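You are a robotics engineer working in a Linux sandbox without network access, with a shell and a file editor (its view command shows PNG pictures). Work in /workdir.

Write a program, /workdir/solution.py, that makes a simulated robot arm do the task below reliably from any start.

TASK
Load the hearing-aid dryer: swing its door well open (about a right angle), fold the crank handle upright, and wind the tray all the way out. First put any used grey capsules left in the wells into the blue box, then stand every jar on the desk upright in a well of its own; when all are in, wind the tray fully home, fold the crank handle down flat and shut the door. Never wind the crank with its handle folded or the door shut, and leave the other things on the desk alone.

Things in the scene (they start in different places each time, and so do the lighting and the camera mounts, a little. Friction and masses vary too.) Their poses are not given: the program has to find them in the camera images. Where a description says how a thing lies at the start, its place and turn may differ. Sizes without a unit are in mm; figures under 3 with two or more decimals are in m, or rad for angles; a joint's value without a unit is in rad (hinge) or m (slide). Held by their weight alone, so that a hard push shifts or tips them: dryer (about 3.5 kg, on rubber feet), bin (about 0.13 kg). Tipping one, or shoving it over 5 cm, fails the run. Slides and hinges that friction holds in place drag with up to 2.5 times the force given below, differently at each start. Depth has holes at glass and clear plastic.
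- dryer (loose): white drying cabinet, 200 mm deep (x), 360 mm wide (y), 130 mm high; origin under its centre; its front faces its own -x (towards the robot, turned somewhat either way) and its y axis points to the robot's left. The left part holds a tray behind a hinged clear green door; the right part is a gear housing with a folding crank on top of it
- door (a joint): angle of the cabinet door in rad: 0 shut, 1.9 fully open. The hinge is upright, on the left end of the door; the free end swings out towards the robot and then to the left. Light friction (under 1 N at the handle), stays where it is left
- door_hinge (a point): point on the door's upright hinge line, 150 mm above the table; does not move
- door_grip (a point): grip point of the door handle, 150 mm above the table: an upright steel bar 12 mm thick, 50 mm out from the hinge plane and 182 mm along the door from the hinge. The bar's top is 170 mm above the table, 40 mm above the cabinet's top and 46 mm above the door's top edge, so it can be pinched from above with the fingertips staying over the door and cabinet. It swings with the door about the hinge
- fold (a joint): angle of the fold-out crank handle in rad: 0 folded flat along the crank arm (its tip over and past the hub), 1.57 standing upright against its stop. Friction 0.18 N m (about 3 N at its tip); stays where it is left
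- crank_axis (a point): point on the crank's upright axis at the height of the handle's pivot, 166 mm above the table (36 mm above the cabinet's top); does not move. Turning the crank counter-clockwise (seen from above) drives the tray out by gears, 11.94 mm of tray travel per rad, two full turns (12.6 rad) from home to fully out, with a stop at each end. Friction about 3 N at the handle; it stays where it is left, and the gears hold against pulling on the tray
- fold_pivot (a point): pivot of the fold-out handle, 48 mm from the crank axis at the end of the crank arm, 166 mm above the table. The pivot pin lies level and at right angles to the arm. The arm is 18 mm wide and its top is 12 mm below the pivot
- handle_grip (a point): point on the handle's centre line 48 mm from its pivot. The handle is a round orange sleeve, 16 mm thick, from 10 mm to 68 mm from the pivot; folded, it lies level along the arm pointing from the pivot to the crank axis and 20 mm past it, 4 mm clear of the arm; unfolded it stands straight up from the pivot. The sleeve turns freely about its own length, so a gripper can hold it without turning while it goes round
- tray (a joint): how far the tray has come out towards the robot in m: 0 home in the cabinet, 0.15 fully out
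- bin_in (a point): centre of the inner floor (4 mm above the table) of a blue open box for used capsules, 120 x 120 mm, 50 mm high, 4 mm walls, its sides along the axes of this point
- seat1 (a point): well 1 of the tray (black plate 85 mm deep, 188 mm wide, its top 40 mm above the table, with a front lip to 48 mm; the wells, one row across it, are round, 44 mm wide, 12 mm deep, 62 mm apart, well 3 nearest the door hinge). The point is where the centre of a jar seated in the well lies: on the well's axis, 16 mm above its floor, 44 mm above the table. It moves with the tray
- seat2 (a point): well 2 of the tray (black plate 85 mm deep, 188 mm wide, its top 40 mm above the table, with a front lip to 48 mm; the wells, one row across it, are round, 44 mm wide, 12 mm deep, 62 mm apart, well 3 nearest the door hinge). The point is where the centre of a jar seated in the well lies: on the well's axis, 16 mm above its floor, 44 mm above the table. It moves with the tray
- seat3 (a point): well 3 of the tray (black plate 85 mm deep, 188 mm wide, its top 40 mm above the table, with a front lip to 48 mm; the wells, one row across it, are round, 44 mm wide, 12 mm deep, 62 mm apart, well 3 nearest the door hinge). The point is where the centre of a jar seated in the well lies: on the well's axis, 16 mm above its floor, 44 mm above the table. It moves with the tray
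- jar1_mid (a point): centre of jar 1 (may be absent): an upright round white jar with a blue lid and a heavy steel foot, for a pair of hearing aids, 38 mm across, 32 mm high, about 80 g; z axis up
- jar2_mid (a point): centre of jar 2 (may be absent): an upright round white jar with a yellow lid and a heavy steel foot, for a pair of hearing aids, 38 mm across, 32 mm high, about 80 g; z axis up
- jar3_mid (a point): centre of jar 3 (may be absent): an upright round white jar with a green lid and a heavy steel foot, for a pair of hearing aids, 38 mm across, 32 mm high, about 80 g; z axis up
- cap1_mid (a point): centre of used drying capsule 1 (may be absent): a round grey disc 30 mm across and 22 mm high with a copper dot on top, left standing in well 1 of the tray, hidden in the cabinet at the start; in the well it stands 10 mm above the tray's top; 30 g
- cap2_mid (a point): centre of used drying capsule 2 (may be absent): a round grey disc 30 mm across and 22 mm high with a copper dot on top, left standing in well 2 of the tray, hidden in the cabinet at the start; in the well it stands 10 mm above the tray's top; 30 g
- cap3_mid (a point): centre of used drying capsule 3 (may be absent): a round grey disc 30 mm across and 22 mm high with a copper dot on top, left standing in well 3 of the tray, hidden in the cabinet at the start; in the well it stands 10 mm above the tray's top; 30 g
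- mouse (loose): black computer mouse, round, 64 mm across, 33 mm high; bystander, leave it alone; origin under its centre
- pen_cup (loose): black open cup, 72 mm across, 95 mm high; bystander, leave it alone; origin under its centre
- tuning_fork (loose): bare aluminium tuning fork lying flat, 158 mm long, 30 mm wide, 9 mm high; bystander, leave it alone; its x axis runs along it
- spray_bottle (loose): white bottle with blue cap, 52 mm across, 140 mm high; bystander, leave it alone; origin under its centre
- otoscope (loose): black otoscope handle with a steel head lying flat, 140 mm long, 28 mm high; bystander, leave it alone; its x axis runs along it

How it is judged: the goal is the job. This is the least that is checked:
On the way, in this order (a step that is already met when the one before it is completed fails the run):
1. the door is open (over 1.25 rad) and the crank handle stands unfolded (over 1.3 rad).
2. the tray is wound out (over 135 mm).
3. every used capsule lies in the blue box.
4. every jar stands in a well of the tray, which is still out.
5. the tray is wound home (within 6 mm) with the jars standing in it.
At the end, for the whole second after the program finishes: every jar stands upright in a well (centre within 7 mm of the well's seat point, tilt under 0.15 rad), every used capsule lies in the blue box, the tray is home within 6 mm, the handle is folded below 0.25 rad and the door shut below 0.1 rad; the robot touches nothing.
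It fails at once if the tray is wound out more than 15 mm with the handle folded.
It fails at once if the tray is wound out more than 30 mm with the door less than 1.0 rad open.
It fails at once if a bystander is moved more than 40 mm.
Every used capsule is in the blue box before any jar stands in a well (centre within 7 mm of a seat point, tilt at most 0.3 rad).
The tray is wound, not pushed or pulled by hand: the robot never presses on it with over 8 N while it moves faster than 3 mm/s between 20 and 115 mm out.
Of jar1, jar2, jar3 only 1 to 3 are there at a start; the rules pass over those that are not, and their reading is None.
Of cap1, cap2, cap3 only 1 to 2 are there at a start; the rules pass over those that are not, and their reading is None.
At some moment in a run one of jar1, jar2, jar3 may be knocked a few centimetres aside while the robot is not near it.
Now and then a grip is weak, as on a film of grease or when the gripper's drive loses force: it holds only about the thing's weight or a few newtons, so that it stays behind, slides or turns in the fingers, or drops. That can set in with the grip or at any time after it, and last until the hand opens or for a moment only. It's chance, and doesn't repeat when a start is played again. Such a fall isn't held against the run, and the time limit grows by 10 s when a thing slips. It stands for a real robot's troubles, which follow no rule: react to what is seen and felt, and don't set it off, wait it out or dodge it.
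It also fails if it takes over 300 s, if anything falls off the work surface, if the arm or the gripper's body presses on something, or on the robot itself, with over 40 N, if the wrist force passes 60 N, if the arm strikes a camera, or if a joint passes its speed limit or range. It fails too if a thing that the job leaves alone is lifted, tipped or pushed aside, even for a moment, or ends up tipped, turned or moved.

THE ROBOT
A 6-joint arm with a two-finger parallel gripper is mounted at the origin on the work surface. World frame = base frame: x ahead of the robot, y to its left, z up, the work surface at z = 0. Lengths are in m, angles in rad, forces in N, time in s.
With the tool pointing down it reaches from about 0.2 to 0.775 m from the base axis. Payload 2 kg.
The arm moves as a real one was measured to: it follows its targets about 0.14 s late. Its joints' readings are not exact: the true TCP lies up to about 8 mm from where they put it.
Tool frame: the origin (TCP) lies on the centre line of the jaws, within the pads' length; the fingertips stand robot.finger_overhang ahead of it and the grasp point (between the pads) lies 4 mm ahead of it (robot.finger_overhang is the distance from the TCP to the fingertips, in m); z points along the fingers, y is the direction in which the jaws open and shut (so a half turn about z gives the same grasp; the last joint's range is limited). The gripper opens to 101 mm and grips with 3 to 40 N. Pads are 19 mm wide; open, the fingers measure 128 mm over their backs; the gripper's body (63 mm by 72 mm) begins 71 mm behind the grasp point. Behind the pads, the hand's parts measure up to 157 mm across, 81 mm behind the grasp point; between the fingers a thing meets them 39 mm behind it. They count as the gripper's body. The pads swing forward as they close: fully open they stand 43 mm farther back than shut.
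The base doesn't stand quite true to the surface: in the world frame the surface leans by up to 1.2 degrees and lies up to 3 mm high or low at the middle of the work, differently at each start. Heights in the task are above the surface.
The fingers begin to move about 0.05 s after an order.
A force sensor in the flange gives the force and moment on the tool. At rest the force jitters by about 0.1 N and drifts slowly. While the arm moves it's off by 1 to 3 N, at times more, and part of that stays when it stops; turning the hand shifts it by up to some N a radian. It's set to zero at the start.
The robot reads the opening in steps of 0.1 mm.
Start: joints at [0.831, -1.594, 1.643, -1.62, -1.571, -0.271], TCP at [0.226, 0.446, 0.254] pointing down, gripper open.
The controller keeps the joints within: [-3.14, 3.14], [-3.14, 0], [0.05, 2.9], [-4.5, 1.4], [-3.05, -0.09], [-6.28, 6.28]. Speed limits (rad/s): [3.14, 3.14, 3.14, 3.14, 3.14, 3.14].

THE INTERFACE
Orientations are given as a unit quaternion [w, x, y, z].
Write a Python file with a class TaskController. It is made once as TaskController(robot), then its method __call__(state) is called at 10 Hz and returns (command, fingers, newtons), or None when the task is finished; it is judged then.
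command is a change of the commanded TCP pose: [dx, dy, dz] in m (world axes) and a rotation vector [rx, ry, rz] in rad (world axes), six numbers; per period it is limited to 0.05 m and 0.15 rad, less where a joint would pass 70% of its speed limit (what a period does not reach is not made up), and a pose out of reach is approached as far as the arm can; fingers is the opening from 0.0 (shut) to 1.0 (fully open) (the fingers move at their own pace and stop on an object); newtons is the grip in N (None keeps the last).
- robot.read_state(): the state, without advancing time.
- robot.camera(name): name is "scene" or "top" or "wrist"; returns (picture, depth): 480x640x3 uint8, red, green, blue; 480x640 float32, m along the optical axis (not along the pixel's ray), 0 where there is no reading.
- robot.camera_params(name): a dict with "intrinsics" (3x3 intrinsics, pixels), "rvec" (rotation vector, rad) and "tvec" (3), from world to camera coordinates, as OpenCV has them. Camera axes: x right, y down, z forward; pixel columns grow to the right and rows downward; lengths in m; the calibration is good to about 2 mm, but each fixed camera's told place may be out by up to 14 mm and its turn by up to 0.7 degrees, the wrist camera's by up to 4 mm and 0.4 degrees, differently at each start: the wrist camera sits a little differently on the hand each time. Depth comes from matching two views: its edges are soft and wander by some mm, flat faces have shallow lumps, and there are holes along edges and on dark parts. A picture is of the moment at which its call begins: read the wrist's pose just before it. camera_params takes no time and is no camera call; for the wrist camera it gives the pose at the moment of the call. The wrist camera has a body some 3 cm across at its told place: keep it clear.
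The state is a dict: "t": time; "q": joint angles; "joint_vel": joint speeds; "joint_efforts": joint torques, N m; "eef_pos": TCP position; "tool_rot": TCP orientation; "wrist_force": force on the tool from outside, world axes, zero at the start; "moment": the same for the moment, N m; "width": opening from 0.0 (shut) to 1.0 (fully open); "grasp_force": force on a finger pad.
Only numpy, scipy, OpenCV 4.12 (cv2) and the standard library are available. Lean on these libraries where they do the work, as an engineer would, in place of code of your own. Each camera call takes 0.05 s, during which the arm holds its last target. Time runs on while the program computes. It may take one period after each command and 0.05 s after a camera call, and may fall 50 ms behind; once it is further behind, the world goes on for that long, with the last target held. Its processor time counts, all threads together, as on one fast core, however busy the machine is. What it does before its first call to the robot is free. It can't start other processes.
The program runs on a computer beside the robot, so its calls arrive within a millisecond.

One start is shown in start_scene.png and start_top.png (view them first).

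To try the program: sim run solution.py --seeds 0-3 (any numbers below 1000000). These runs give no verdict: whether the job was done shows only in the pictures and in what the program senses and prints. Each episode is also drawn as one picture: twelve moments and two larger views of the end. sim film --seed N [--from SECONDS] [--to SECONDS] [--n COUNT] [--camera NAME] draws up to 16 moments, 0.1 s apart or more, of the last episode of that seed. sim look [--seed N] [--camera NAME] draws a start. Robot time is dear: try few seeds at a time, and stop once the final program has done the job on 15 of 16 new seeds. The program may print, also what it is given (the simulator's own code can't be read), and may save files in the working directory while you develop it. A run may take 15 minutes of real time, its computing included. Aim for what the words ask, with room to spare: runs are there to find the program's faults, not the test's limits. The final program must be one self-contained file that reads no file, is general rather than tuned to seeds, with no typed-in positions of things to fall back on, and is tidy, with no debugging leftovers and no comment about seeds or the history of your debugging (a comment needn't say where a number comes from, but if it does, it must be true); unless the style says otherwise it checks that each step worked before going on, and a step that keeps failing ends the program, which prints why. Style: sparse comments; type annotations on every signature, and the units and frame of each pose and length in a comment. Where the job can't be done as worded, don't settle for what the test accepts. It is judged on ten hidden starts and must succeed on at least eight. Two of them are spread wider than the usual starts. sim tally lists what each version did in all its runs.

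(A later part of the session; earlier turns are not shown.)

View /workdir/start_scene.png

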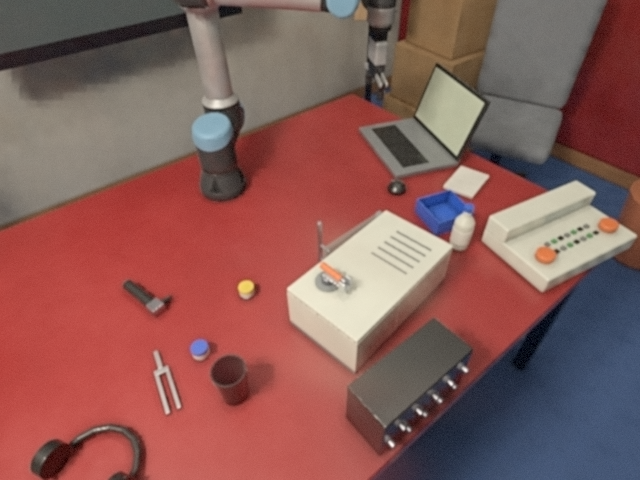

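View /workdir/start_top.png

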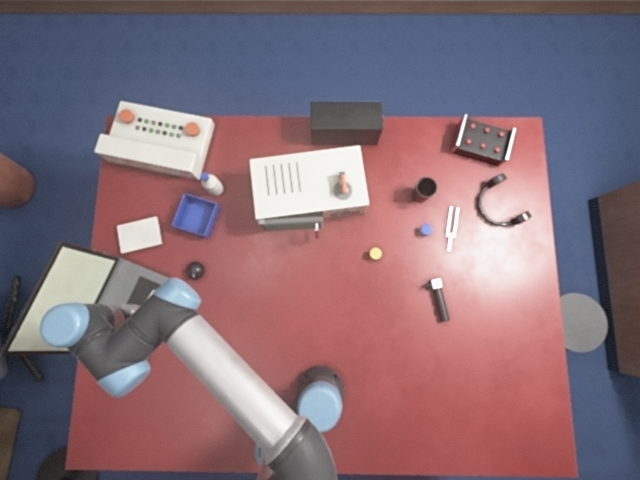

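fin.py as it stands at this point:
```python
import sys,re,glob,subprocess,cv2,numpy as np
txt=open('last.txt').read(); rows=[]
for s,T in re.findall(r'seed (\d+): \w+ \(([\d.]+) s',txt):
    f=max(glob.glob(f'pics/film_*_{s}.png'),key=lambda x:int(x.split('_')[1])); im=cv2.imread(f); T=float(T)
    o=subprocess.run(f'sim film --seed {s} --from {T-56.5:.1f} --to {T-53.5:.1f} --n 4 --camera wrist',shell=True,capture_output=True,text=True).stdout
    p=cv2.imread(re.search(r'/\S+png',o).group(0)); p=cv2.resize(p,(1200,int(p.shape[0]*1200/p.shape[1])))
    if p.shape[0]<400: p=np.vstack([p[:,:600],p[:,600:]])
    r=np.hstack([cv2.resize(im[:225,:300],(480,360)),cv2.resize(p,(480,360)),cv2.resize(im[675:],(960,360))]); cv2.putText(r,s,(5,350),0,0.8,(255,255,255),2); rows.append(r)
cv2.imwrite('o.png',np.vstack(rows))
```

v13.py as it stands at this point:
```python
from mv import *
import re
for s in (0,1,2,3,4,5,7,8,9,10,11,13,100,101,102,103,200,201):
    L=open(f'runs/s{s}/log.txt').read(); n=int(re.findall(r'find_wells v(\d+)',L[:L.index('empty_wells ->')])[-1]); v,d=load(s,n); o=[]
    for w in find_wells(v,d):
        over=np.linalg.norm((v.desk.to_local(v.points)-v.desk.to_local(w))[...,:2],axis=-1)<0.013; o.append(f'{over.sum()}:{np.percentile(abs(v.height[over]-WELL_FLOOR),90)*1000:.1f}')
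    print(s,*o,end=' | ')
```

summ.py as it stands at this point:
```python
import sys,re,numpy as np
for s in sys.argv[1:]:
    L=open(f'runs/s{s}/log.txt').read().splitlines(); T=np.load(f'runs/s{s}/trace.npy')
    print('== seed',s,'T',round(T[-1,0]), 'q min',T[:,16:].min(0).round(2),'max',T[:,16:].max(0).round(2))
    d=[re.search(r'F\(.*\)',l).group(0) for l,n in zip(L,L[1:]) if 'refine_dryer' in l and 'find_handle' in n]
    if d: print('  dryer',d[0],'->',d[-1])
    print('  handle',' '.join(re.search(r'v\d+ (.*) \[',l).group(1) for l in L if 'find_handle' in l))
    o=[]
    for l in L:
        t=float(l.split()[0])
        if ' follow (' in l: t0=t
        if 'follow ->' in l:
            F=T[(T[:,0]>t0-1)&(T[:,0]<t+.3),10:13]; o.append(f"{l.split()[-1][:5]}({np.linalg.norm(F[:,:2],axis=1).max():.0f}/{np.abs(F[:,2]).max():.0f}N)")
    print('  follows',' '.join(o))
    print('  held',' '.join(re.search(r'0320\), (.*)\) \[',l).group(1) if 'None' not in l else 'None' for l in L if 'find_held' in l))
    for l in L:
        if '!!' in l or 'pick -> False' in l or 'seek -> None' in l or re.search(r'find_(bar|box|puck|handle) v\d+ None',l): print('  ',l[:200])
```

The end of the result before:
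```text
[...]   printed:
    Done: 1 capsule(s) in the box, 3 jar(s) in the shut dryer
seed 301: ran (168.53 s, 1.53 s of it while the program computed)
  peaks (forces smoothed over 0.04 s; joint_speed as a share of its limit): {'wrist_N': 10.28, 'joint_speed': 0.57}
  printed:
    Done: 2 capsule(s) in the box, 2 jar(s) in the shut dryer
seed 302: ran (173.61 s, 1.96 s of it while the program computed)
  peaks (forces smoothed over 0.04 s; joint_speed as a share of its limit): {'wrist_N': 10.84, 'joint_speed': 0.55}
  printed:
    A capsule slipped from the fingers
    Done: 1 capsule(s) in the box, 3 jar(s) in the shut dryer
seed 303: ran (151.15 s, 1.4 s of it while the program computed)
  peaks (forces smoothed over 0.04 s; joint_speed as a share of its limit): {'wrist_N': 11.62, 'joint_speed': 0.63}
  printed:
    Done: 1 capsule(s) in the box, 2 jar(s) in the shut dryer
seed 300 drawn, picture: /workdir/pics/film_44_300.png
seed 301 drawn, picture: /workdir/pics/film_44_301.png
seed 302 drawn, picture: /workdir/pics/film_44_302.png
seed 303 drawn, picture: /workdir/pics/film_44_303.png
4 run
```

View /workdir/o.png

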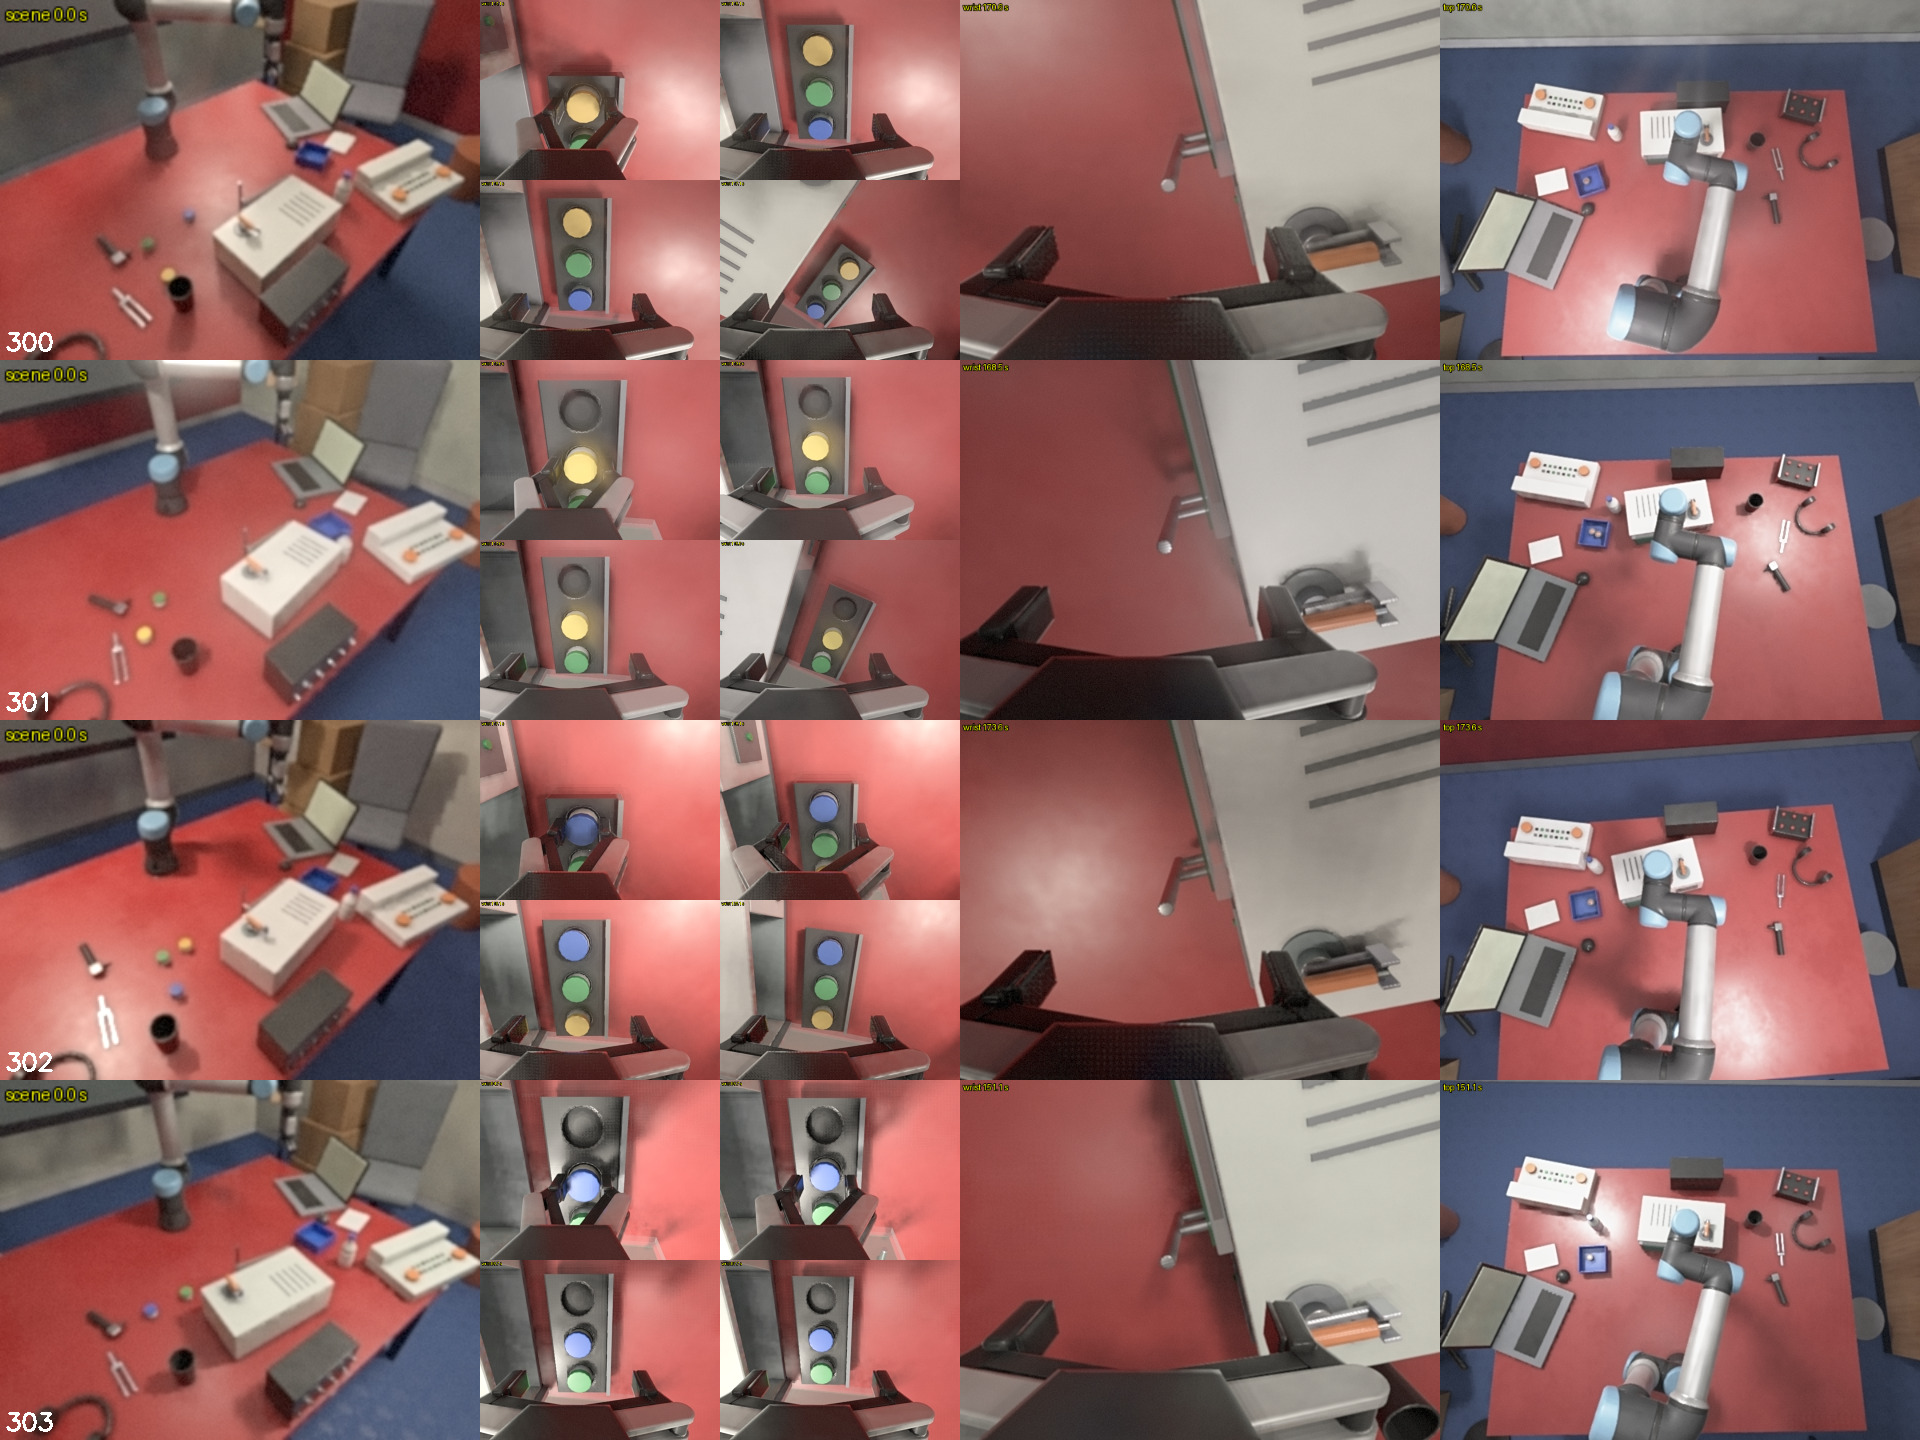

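```bash
cd /workdir; sim run solution.py --seeds 304-307 | tee last.txt; python3 fin.py; sim tally | tail -3
```

View /workdir/o.png

```text
seed 304: ran (188.47 s, 2.02 s of it while the program computed)
  peaks (forces smoothed over 0.04 s; joint_speed as a share of its limit): {'wrist_N': 9.51, 'joint_speed': 0.58}
  printed:
    A capsule slipped from the fingers
    Done: 2 capsule(s) in the box, 3 jar(s) in the shut dryer
seed 305: ran (149.31 s, 1.06 s of it while the program computed)
  peaks (forces smoothed over 0.04 s; joint_speed as a share of its limit): {'wrist_N': 8.25, 'joint_speed': 0.58}
  printed:
    Done: 2 capsule(s) in the box, 1 jar(s) in the shut dryer
seed 306: ran (174.47 s, 1.82 s of it while the program computed)
  peaks (forces smoothed over 0.04 s; joint_speed as a share of its limit): {'wrist_N': 11.55, 'joint_speed': 0.68}
  printed:
    A capsule slipped from the fingers
    Done: 1 capsule(s) in the box, 3 jar(s) in the shut dryer
seed 307: ran (149.39 s, 1.04 s of it while the program computed)
  peaks (forces smoothed over 0.04 s; joint_speed as a share of its limit): {'wrist_N': 8.1, 'joint_speed': 0.63}
  printed:
    Done: 2 capsule(s) in the box, 1 jar(s) in the shut dryer
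seed 304 drawn, picture: /workdir/pics/film_48_304.png
seed 305 drawn, picture: /workdir/pics/film_48_305.png
seed 306 drawn, picture: /workdir/pics/film_48_306.png
seed 307 drawn, picture: /workdir/pics/film_48_307.png
4 run
version 13, dev.py: 1 runs, on seeds 201; peak wrist force 8 N, highest fall 0 mm, largest shift of a thing to be left alone 0 mm
version 14, dev.py: 2 runs, on seeds 200-201; peak wrist force 8 N, highest fall 51 mm, largest shift of a thing to be left alone 0 mm
version 15, solution.py as it stands: 8 runs, on seeds 300-307; peak wrist force 12 N, highest fall 1 mm, largest shift of a thing to be left alone 0 mm
```

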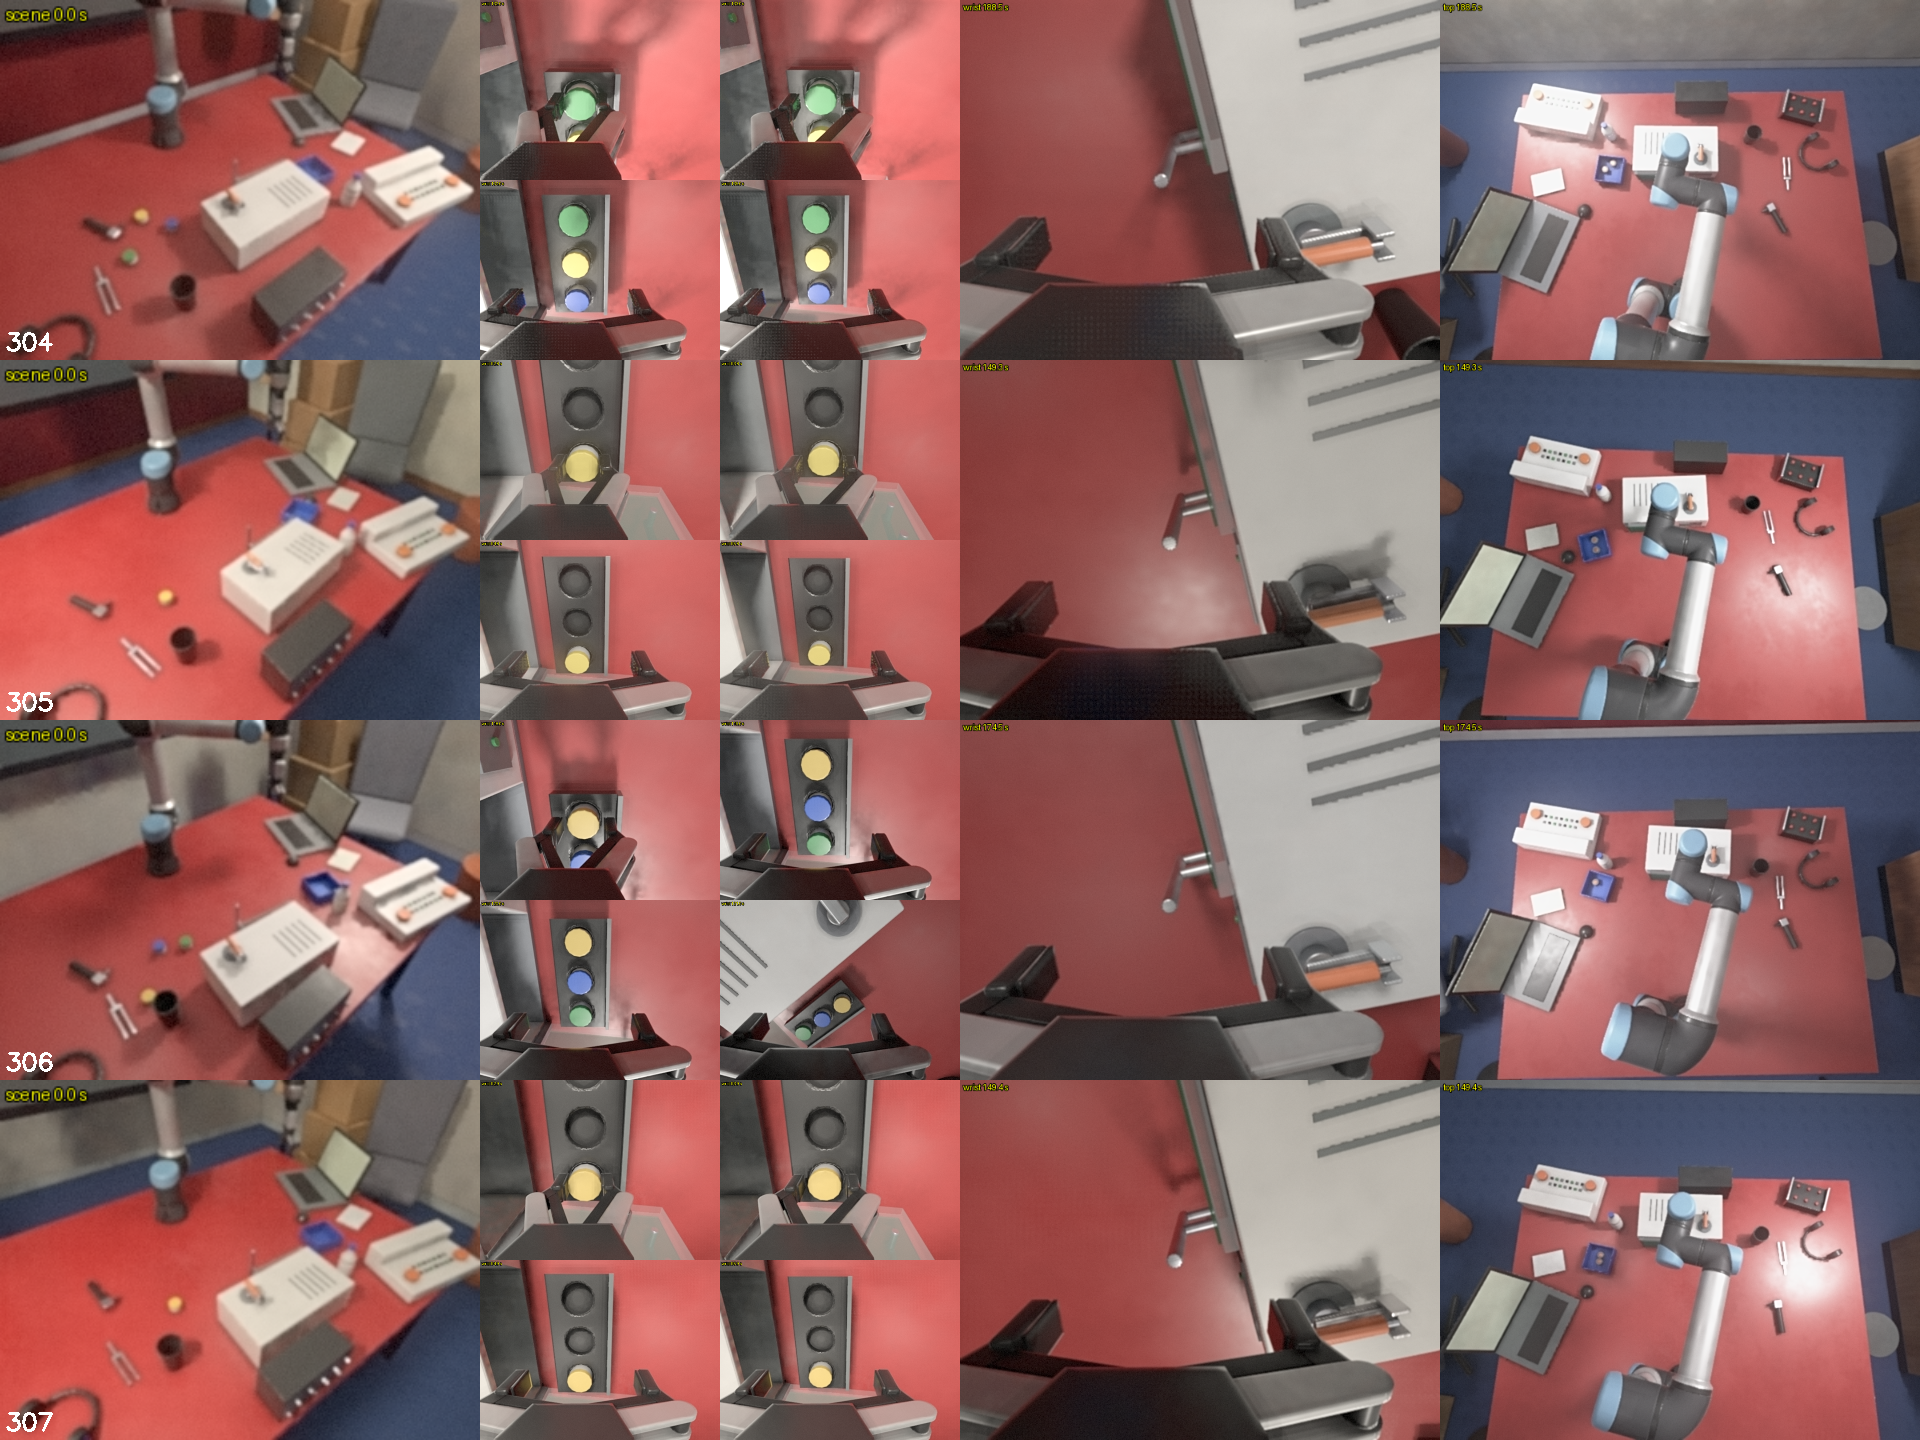

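```bash
cd /workdir; sim run solution.py --seeds 308-311 | tee last.txt; python3 fin.py
```

View /workdir/o.png

```text
seed 308: ran (167.92 s, 1.57 s of it while the program computed)
  peaks (forces smoothed over 0.04 s; joint_speed as a share of its limit): {'wrist_N': 9.3, 'joint_speed': 0.6}
  printed:
    A capsule slipped from the fingers
    A capsule slipped from the fingers
    Done: 2 capsule(s) in the box, 1 jar(s) in the shut dryer
seed 309: ran (155.33 s, 1.13 s of it while the program computed)
  peaks (forces smoothed over 0.04 s; joint_speed as a share of its limit): {'wrist_N': 10.06, 'joint_speed': 0.62}
  printed:
    Done: 2 capsule(s) in the box, 1 jar(s) in the shut dryer
seed 310: ran (169.19 s, 1.79 s of it while the program computed)
  peaks (forces smoothed over 0.04 s; joint_speed as a share of its limit): {'wrist_N': 9.89, 'joint_speed': 0.54}
  printed:
    Done: 1 capsule(s) in the box, 3 jar(s) in the shut dryer
seed 311: ran (155.42 s, 1.38 s of it while the program computed)
  peaks (forces smoothed over 0.04 s; joint_speed as a share of its limit): {'wrist_N': 8.86, 'joint_speed': 0.59}
  printed:
    Done: 1 capsule(s) in the box, 2 jar(s) in the shut dryer
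seed 308 drawn, picture: /workdir/pics/film_52_308.png
seed 309 drawn, picture: /workdir/pics/film_52_309.png
seed 310 drawn, picture: /workdir/pics/film_52_310.png
seed 311 drawn, picture: /workdir/pics/film_52_311.png
4 run
```

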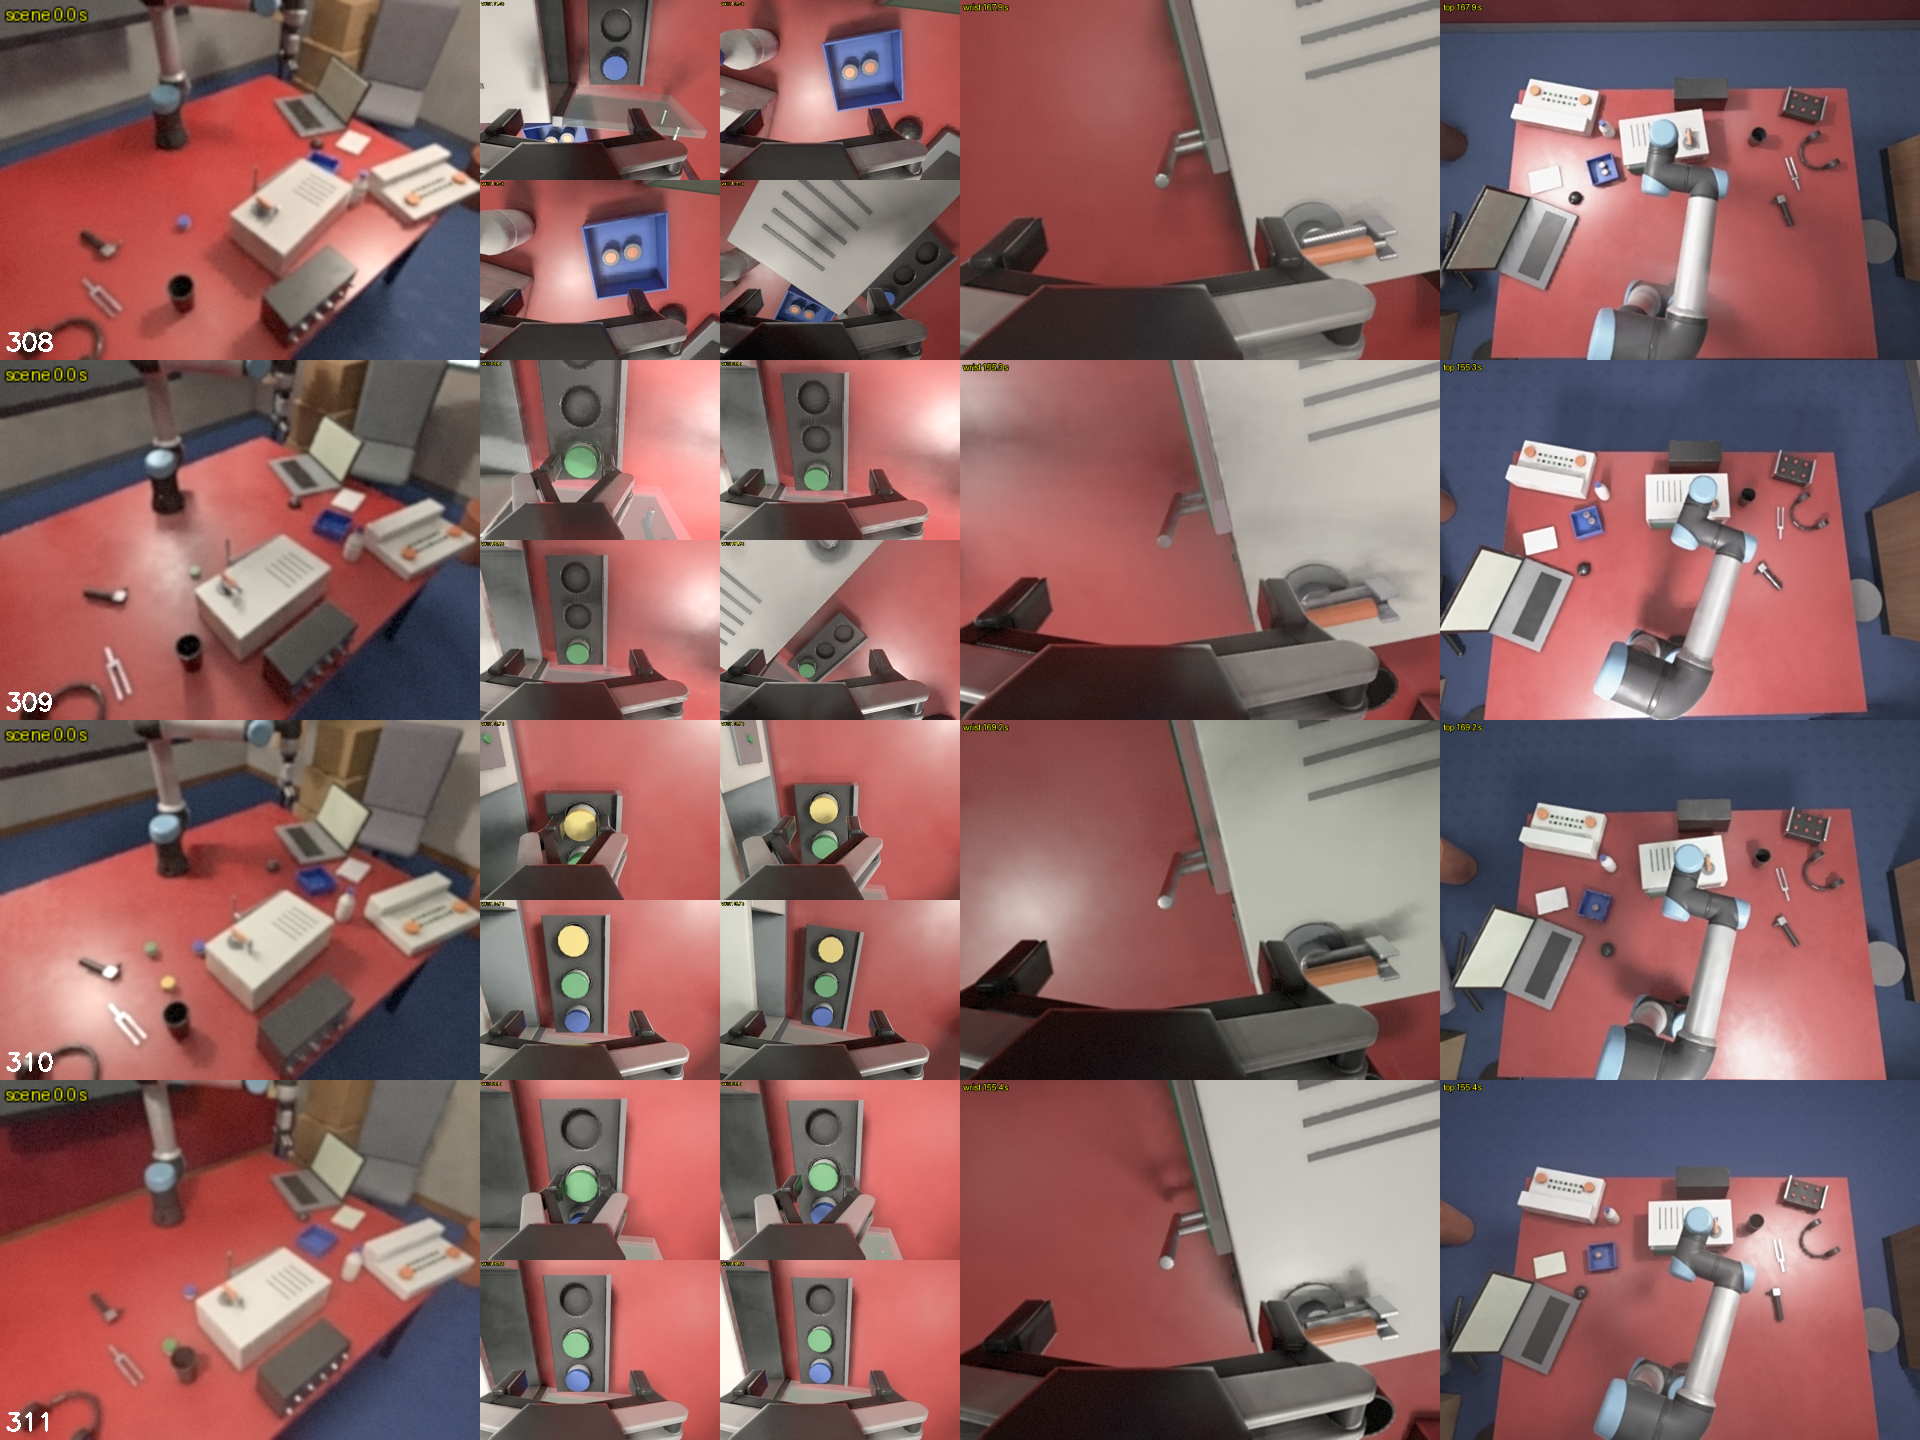

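```bash
cd /workdir; python3 - <<'E'
import re,numpy as np
np.set_printoptions(precision=1,suppress=True,linewidth=200)
for s in (0,1,2,3,4,8,9,100,101,102,103,200):
    L=open(f'runs/s{s}/log.txt').read().splitlines(); T=np.load(f'runs/s{s}/trace.npy')
    for l in L:
        m=re.search(r'pick \(\., \(\((0\.01\d)0, .*?\), \[(.*?)\]',l)
        if m: kind,c=m.group(1),np.array(m.group(2).split(),float)
        if 'pick -> True' in l and (kind=='0.015' or s==2):
            i=np.argmin(abs(T[:,0]-float(l.split()[0]))); print(s,kind,'tcp-centre',(T[i,1:4]-c)*1000,'gap',T[i-1:i+5,13],'pad N',T[i-1:i+5,14],'SLIP' if T[i+5,13]<20 else '')
E
sim run solution.py --seeds 312-315 | tee last.txt; python3 fin.py; sim tally
```

View /workdir/o.png

```text
0 0.015 tcp-centre [-0.3 -0.3 19.2] gap [28.5 28.5 28.5 28.5 28.5 28.5] pad N [17.8 17.8 18.  18.  18.  18. ] 
1 0.015 tcp-centre [ 0.2  0.  19.2] gap [28.6 28.6 28.5 28.5 28.5 28.5] pad N [17.4 17.4 18.  18.  18.  18. ] 
2 0.015 tcp-centre [-0.2 -0.3 19.2] gap [28.6 28.5 29.9 29.9 17.9 12.8] pad N [17.5 18.3  1.1  0.6  0.   0. ] 
2 0.015 tcp-centre [-0.2 -0.4 19.1] gap [28.6 28.6 28.5 28.5 28.5 28.5] pad N [17.6 17.6 18.  18.  18.  18. ] 
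2 0.015 tcp-centre [-0.2 -0.3 19.2] gap [28.6 28.6 28.5 28.5 28.5 28.5] pad N [17.5 17.5 18.  18.  18.  18. ] 
2 0.019 tcp-centre [-0.1 -0.2 14.6] gap [37.2 37.2 37.  37.  37.  37. ] pad N [17.8 17.8 18.8 18.8 18.8 18.8] 
2 0.019 tcp-centre [-0.1 -0.2 14.6] gap [37.2 37.2 37.6 37.6 36.8 17.6] pad N [17.9 17.9  7.4  6.1  6.4  0. ] SLIP
2 0.019 tcp-centre [-0.  -0.2 14.6] gap [37.2 37.2 37.  37.  37.  37. ] pad N [17.8 17.8 18.8 18.8 18.8 18.8] 
3 0.015 tcp-centre [-0.6 -0.2 19.4] gap [28.5 28.5 28.5 28.5 28.5 28.5] pad N [17.7 17.7 18.  18.  18.  18. ] 
3 0.015 tcp-centre [-0.6 -0.1 19.3] gap [28.5 28.5 28.4 28.4 28.4 28.4] pad N [17.9 17.9 18.  18.  18.  18. ] 
4 0.015 tcp-centre [ 0.   0.  19.5] gap [28.5 28.4 28.4 28.4 28.4 28.4] pad N [17.3 18.6 18.6 18.6 18.6 18.6] 
4 0.015 tcp-centre [ 0.1 -0.  19.5] gap [28.4 28.4 28.4 28.4 28.4 28.4] pad N [18. 18. 18. 18. 18. 18.] 
8 0.015 tcp-centre [ 0.1 -0.  19.4] gap [28.5 28.7 29.9 29.8 17.6  0.4] pad N [17.3 13.9  1.2  0.9  0.   0. ] SLIP
8 0.015 tcp-centre [ 0.1 -0.1 19.5] gap [28.5 28.5 28.5 28.5 28.5 28.5] pad N [17.4 17.4 18.  18.  18.  18. ] 
9 0.015 tcp-centre [ 0.1  0.1 19.5] gap [28.5 28.5 28.4 28.4 28.4 28.4] pad N [17.8 17.8 18.  18.  18.  18. ] 
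9 0.015 tcp-centre [ 0.1  0.2 19.6] gap [30.2 28.5 28.5 29.8 29.8 14.3] pad N [ 0.  17.4 17.4  1.5  0.7  0. ] SLIP
9 0.015 tcp-centre [ 0.1  0.2 19.5] gap [28.5 28.5 28.4 28.4 28.4 28.4] pad N [17.4 17.4 18.  18.  18.  18. ] 
100 0.015 tcp-centre [ 0.1 -0.  19.3] gap [28.5 28.5 28.5 28.5 28.5 28.5] pad N [17.4 17.4 18.  18.  18.  18. ] 
101 0.015 tcp-centre [-0.4  0.1 19.4] gap [28.5 28.5 28.5 28.5 28.5 28.5] pad N [17.6 17.6 18.  18.  18.  18. ] 
101 0.015 tcp-centre [-0.5  0.1 19.4] gap [30.2 28.5 28.5 28.4 28.4 28.4] pad N [ 0.  17.4 17.4 18.  18.  18. ] 
102 0.015 tcp-centre [-0.  -0.3 19.3] gap [28.5 28.5 28.5 28.5 28.5 28.5] pad N [17.4 17.4 18.  18.  18.  18. ] 
102 0.015 tcp-centre [-0.1 -0.2 19.2] gap [28.5 28.5 28.4 28.4 28.4 28.4] pad N [18. 18. 18. 18. 18. 18.] 
103 0.015 tcp-centre [-0.3 -0.1 19.4] gap [28.5 28.5 28.5 28.5 28.5 28.5] pad N [17.4 17.4 18.  18.  18.  18. ] 
103 0.015 tcp-centre [-0.4 -0.1 19.5] gap [28.5 28.5 28.5 28.5 28.5 28.5] pad N [17.7 17.7 18.  18.  18.  18. ] 
200 0.015 tcp-centre [-0.6  0.  19.3] gap [28.5 28.5 28.5 28.5 28.5 28.5] pad N [17.4 17.4 18.  18.  18.  18. ] 
200 0.015 tcp-centre [-0.5  0.  19.3] gap [28.5 28.5 28.4 28.4 28.4 28.4] pad N [18.  17.9 18.1 18.1 18.1 18.1] 
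seed 312: ran (191.52 s, 2.23 s of it while the program computed)
  peaks (forces smoothed over 0.04 s; joint_speed as a share of its limit): {'wrist_N': 17.4, 'joint_speed': 0.59}
  printed:
    A capsule slipped from the fingers
    Done: 2 capsule(s) in the box, 3 jar(s) in the shut dryer
seed 313: ran (151.39 s, 1.29 s of it while the program computed)
  peaks (forces smoothed over 0.04 s; joint_speed as a share of its limit): {'wrist_N': 8.72, 'joint_speed': 0.64}
  printed:
    A jar slipped from the fingers
    Done: 1 capsule(s) in the box, 1 jar(s) in the shut dryer
seed 314: ran (147.68 s, 1.88 s of it while the program computed)
  peaks (forces smoothed over 0.04 s; joint_speed as a share of its limit): {'wrist_N': 12.29, 'joint_speed': 0.58}
  printed:
    A jar slipped from the fingers
    Done: 1 capsule(s) in the box, 1 jar(s) in the shut dryer
seed 315: ran (157.21 s, 1.21 s of it while the program computed)
  peaks (forces smoothed over 0.04 s; joint_speed as a share of its limit): {'wrist_N': 8.29, 'joint_speed': 0.59}
  printed:
    Done: 2 capsule(s) in the box, 1 jar(s) in the shut dryer
seed 312 drawn, picture: /workdir/pics/film_56_312.png
seed 313 drawn, picture: /workdir/pics/film_56_313.png
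seed 314 drawn, picture: /workdir/pics/film_56_314.png
seed 315 drawn, picture: /workdir/pics/film_56_315.png
4 run
versions 1-3: 12 runs
version 4, dev.py: 1 runs, on seeds 3; peak wrist force 23 N, highest fall 0 mm, largest shift of a thing to be left alone 0 mm
version 5, dev.py: 1 runs, on seeds 3; peak wrist force 13 N, highest fall 1 mm, largest shift of a thing to be left alone 0 mm
version 6, dev.py: 3 runs, on seeds 0-2; peak wrist force 18 N, highest fall 2 mm, largest shift of a thing to be left alone 0 mm
version 7, dev.py: 4 runs, on seeds 7-10; peak wrist force 9 N, highest fall 150 mm, largest shift of a thing to be left alone 0 mm
version 8, dev.py: 2 runs, on seeds 4-5; peak wrist force 15 N, highest fall 3 mm, largest shift of a thing to be left alone 0 mm
version 9, dev.py: 4 runs, on seeds 10-13; peak wrist force 10 N, highest fall 144 mm, largest shift of a thing to be left alone 0 mm
version 10, dev.py: 4 runs, on seeds 100-103; peak wrist force 15 N, highest fall 5 mm, largest shift of a thing to be left alone 0 mm
version 11, dev.py: 2 runs, on seeds 102-103; peak wrist force 10 N, highest fall 1 mm, largest shift of a thing to be left alone 0 mm
version 12, solution.py: 4 runs, on seeds 200-203; peak wrist force 13 N, highest fall 1 mm, largest shift of a thing to be left alone 0 mm
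version 13, dev.py: 1 runs, on seeds 201; peak wrist force 8 N, highest fall 0 mm, largest shift of a thing to be left alone 0 mm
version 14, dev.py: 2 runs, on seeds 200-201; peak wrist force 8 N, highest fall 51 mm, largest shift of a thing to be left alone 0 mm
version 15, solution.py as it stands: 16 runs, on seeds 300-315; peak wrist force 17 N, highest fall 15 mm, largest shift of a thing to be left alone 0 mm
```

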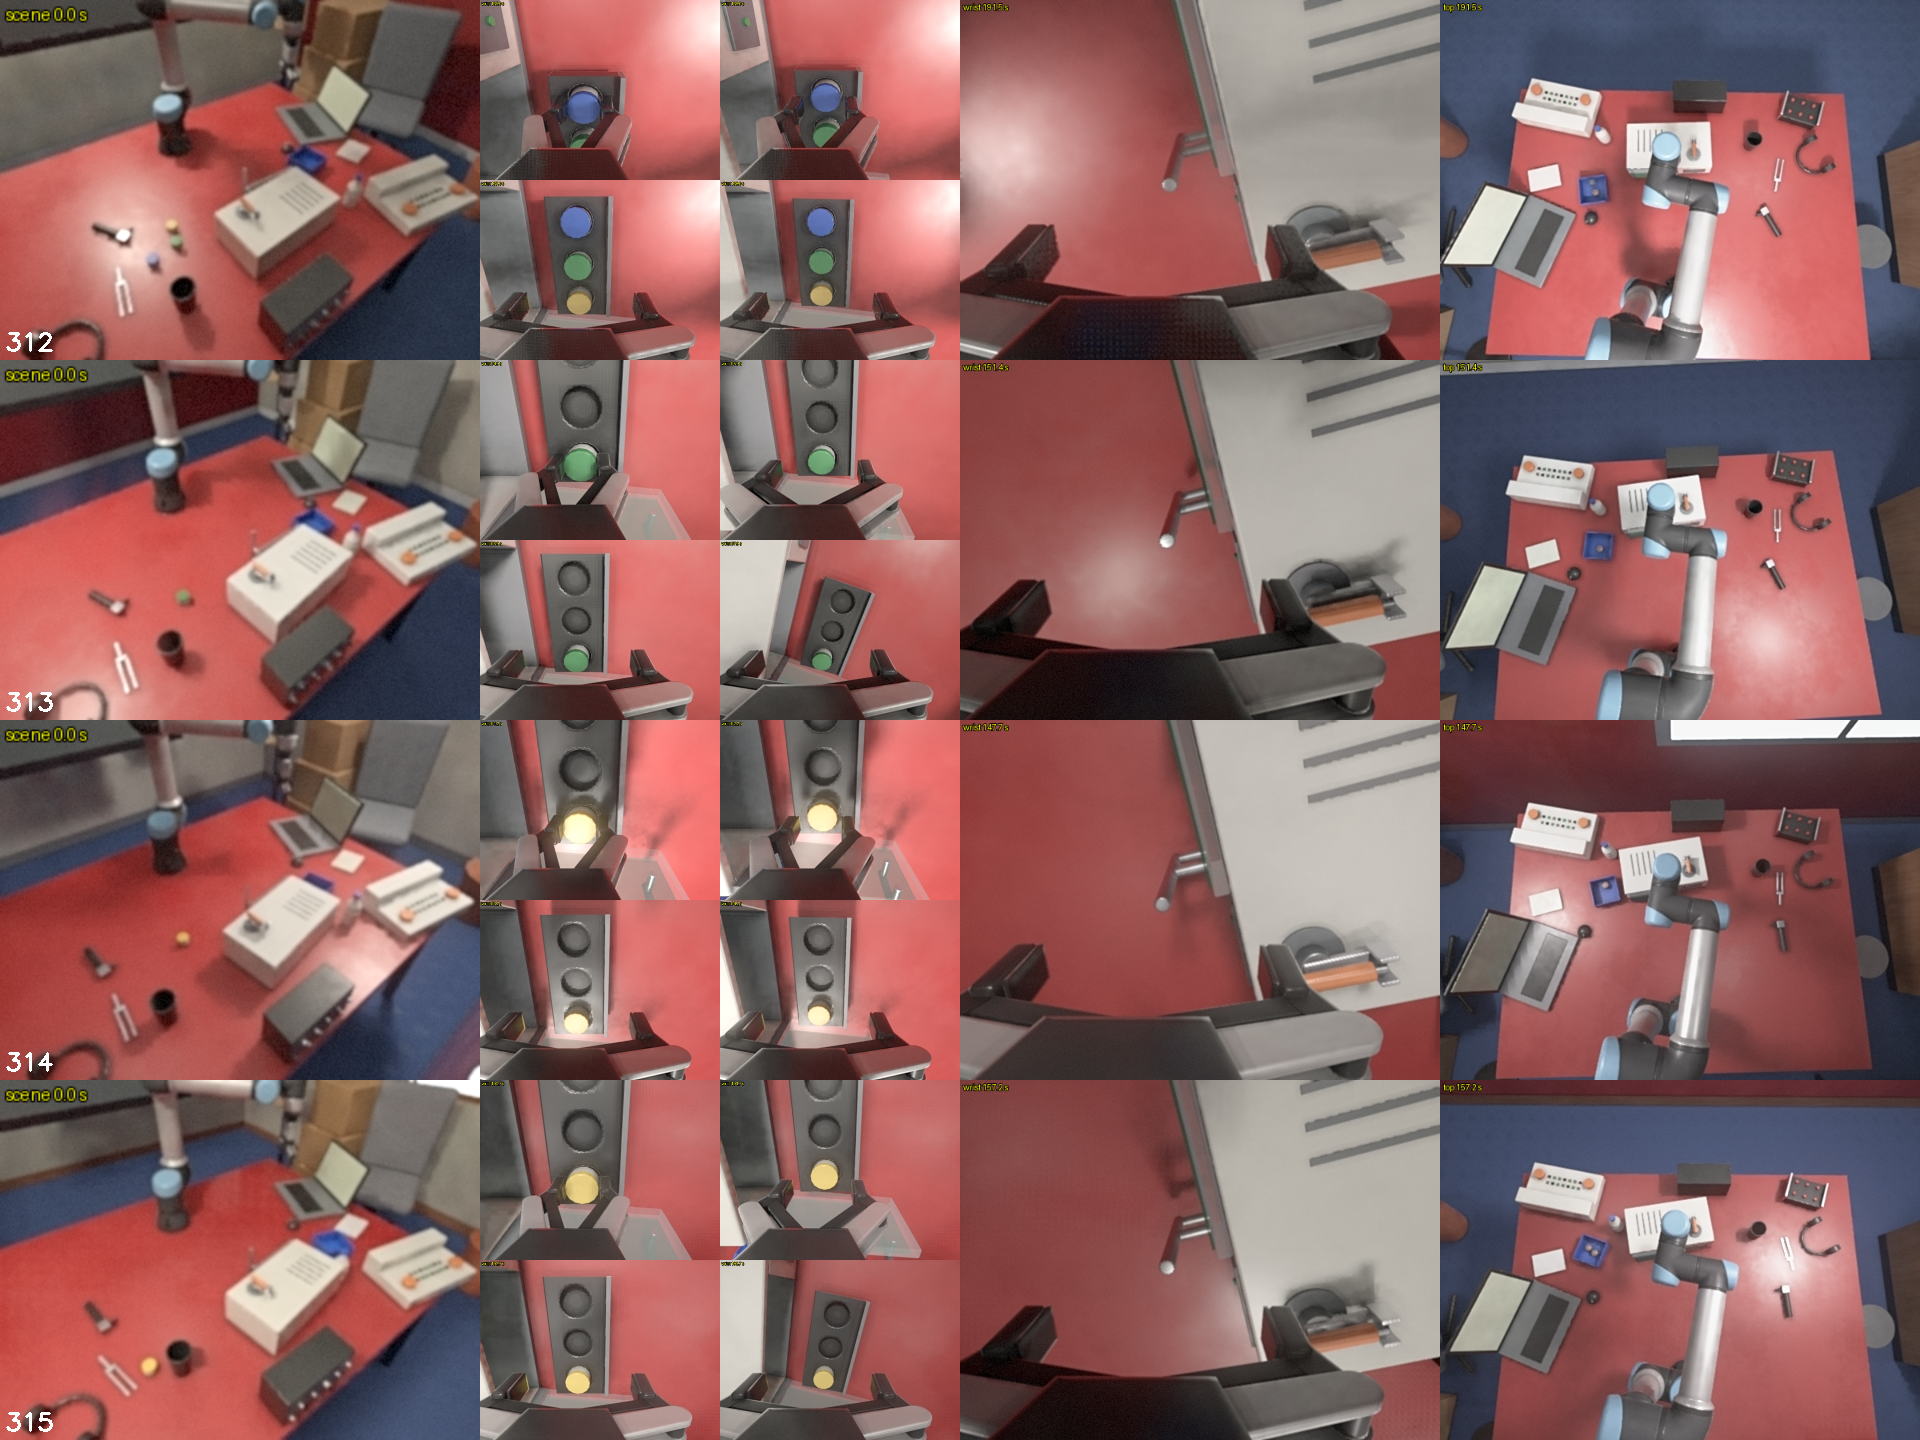

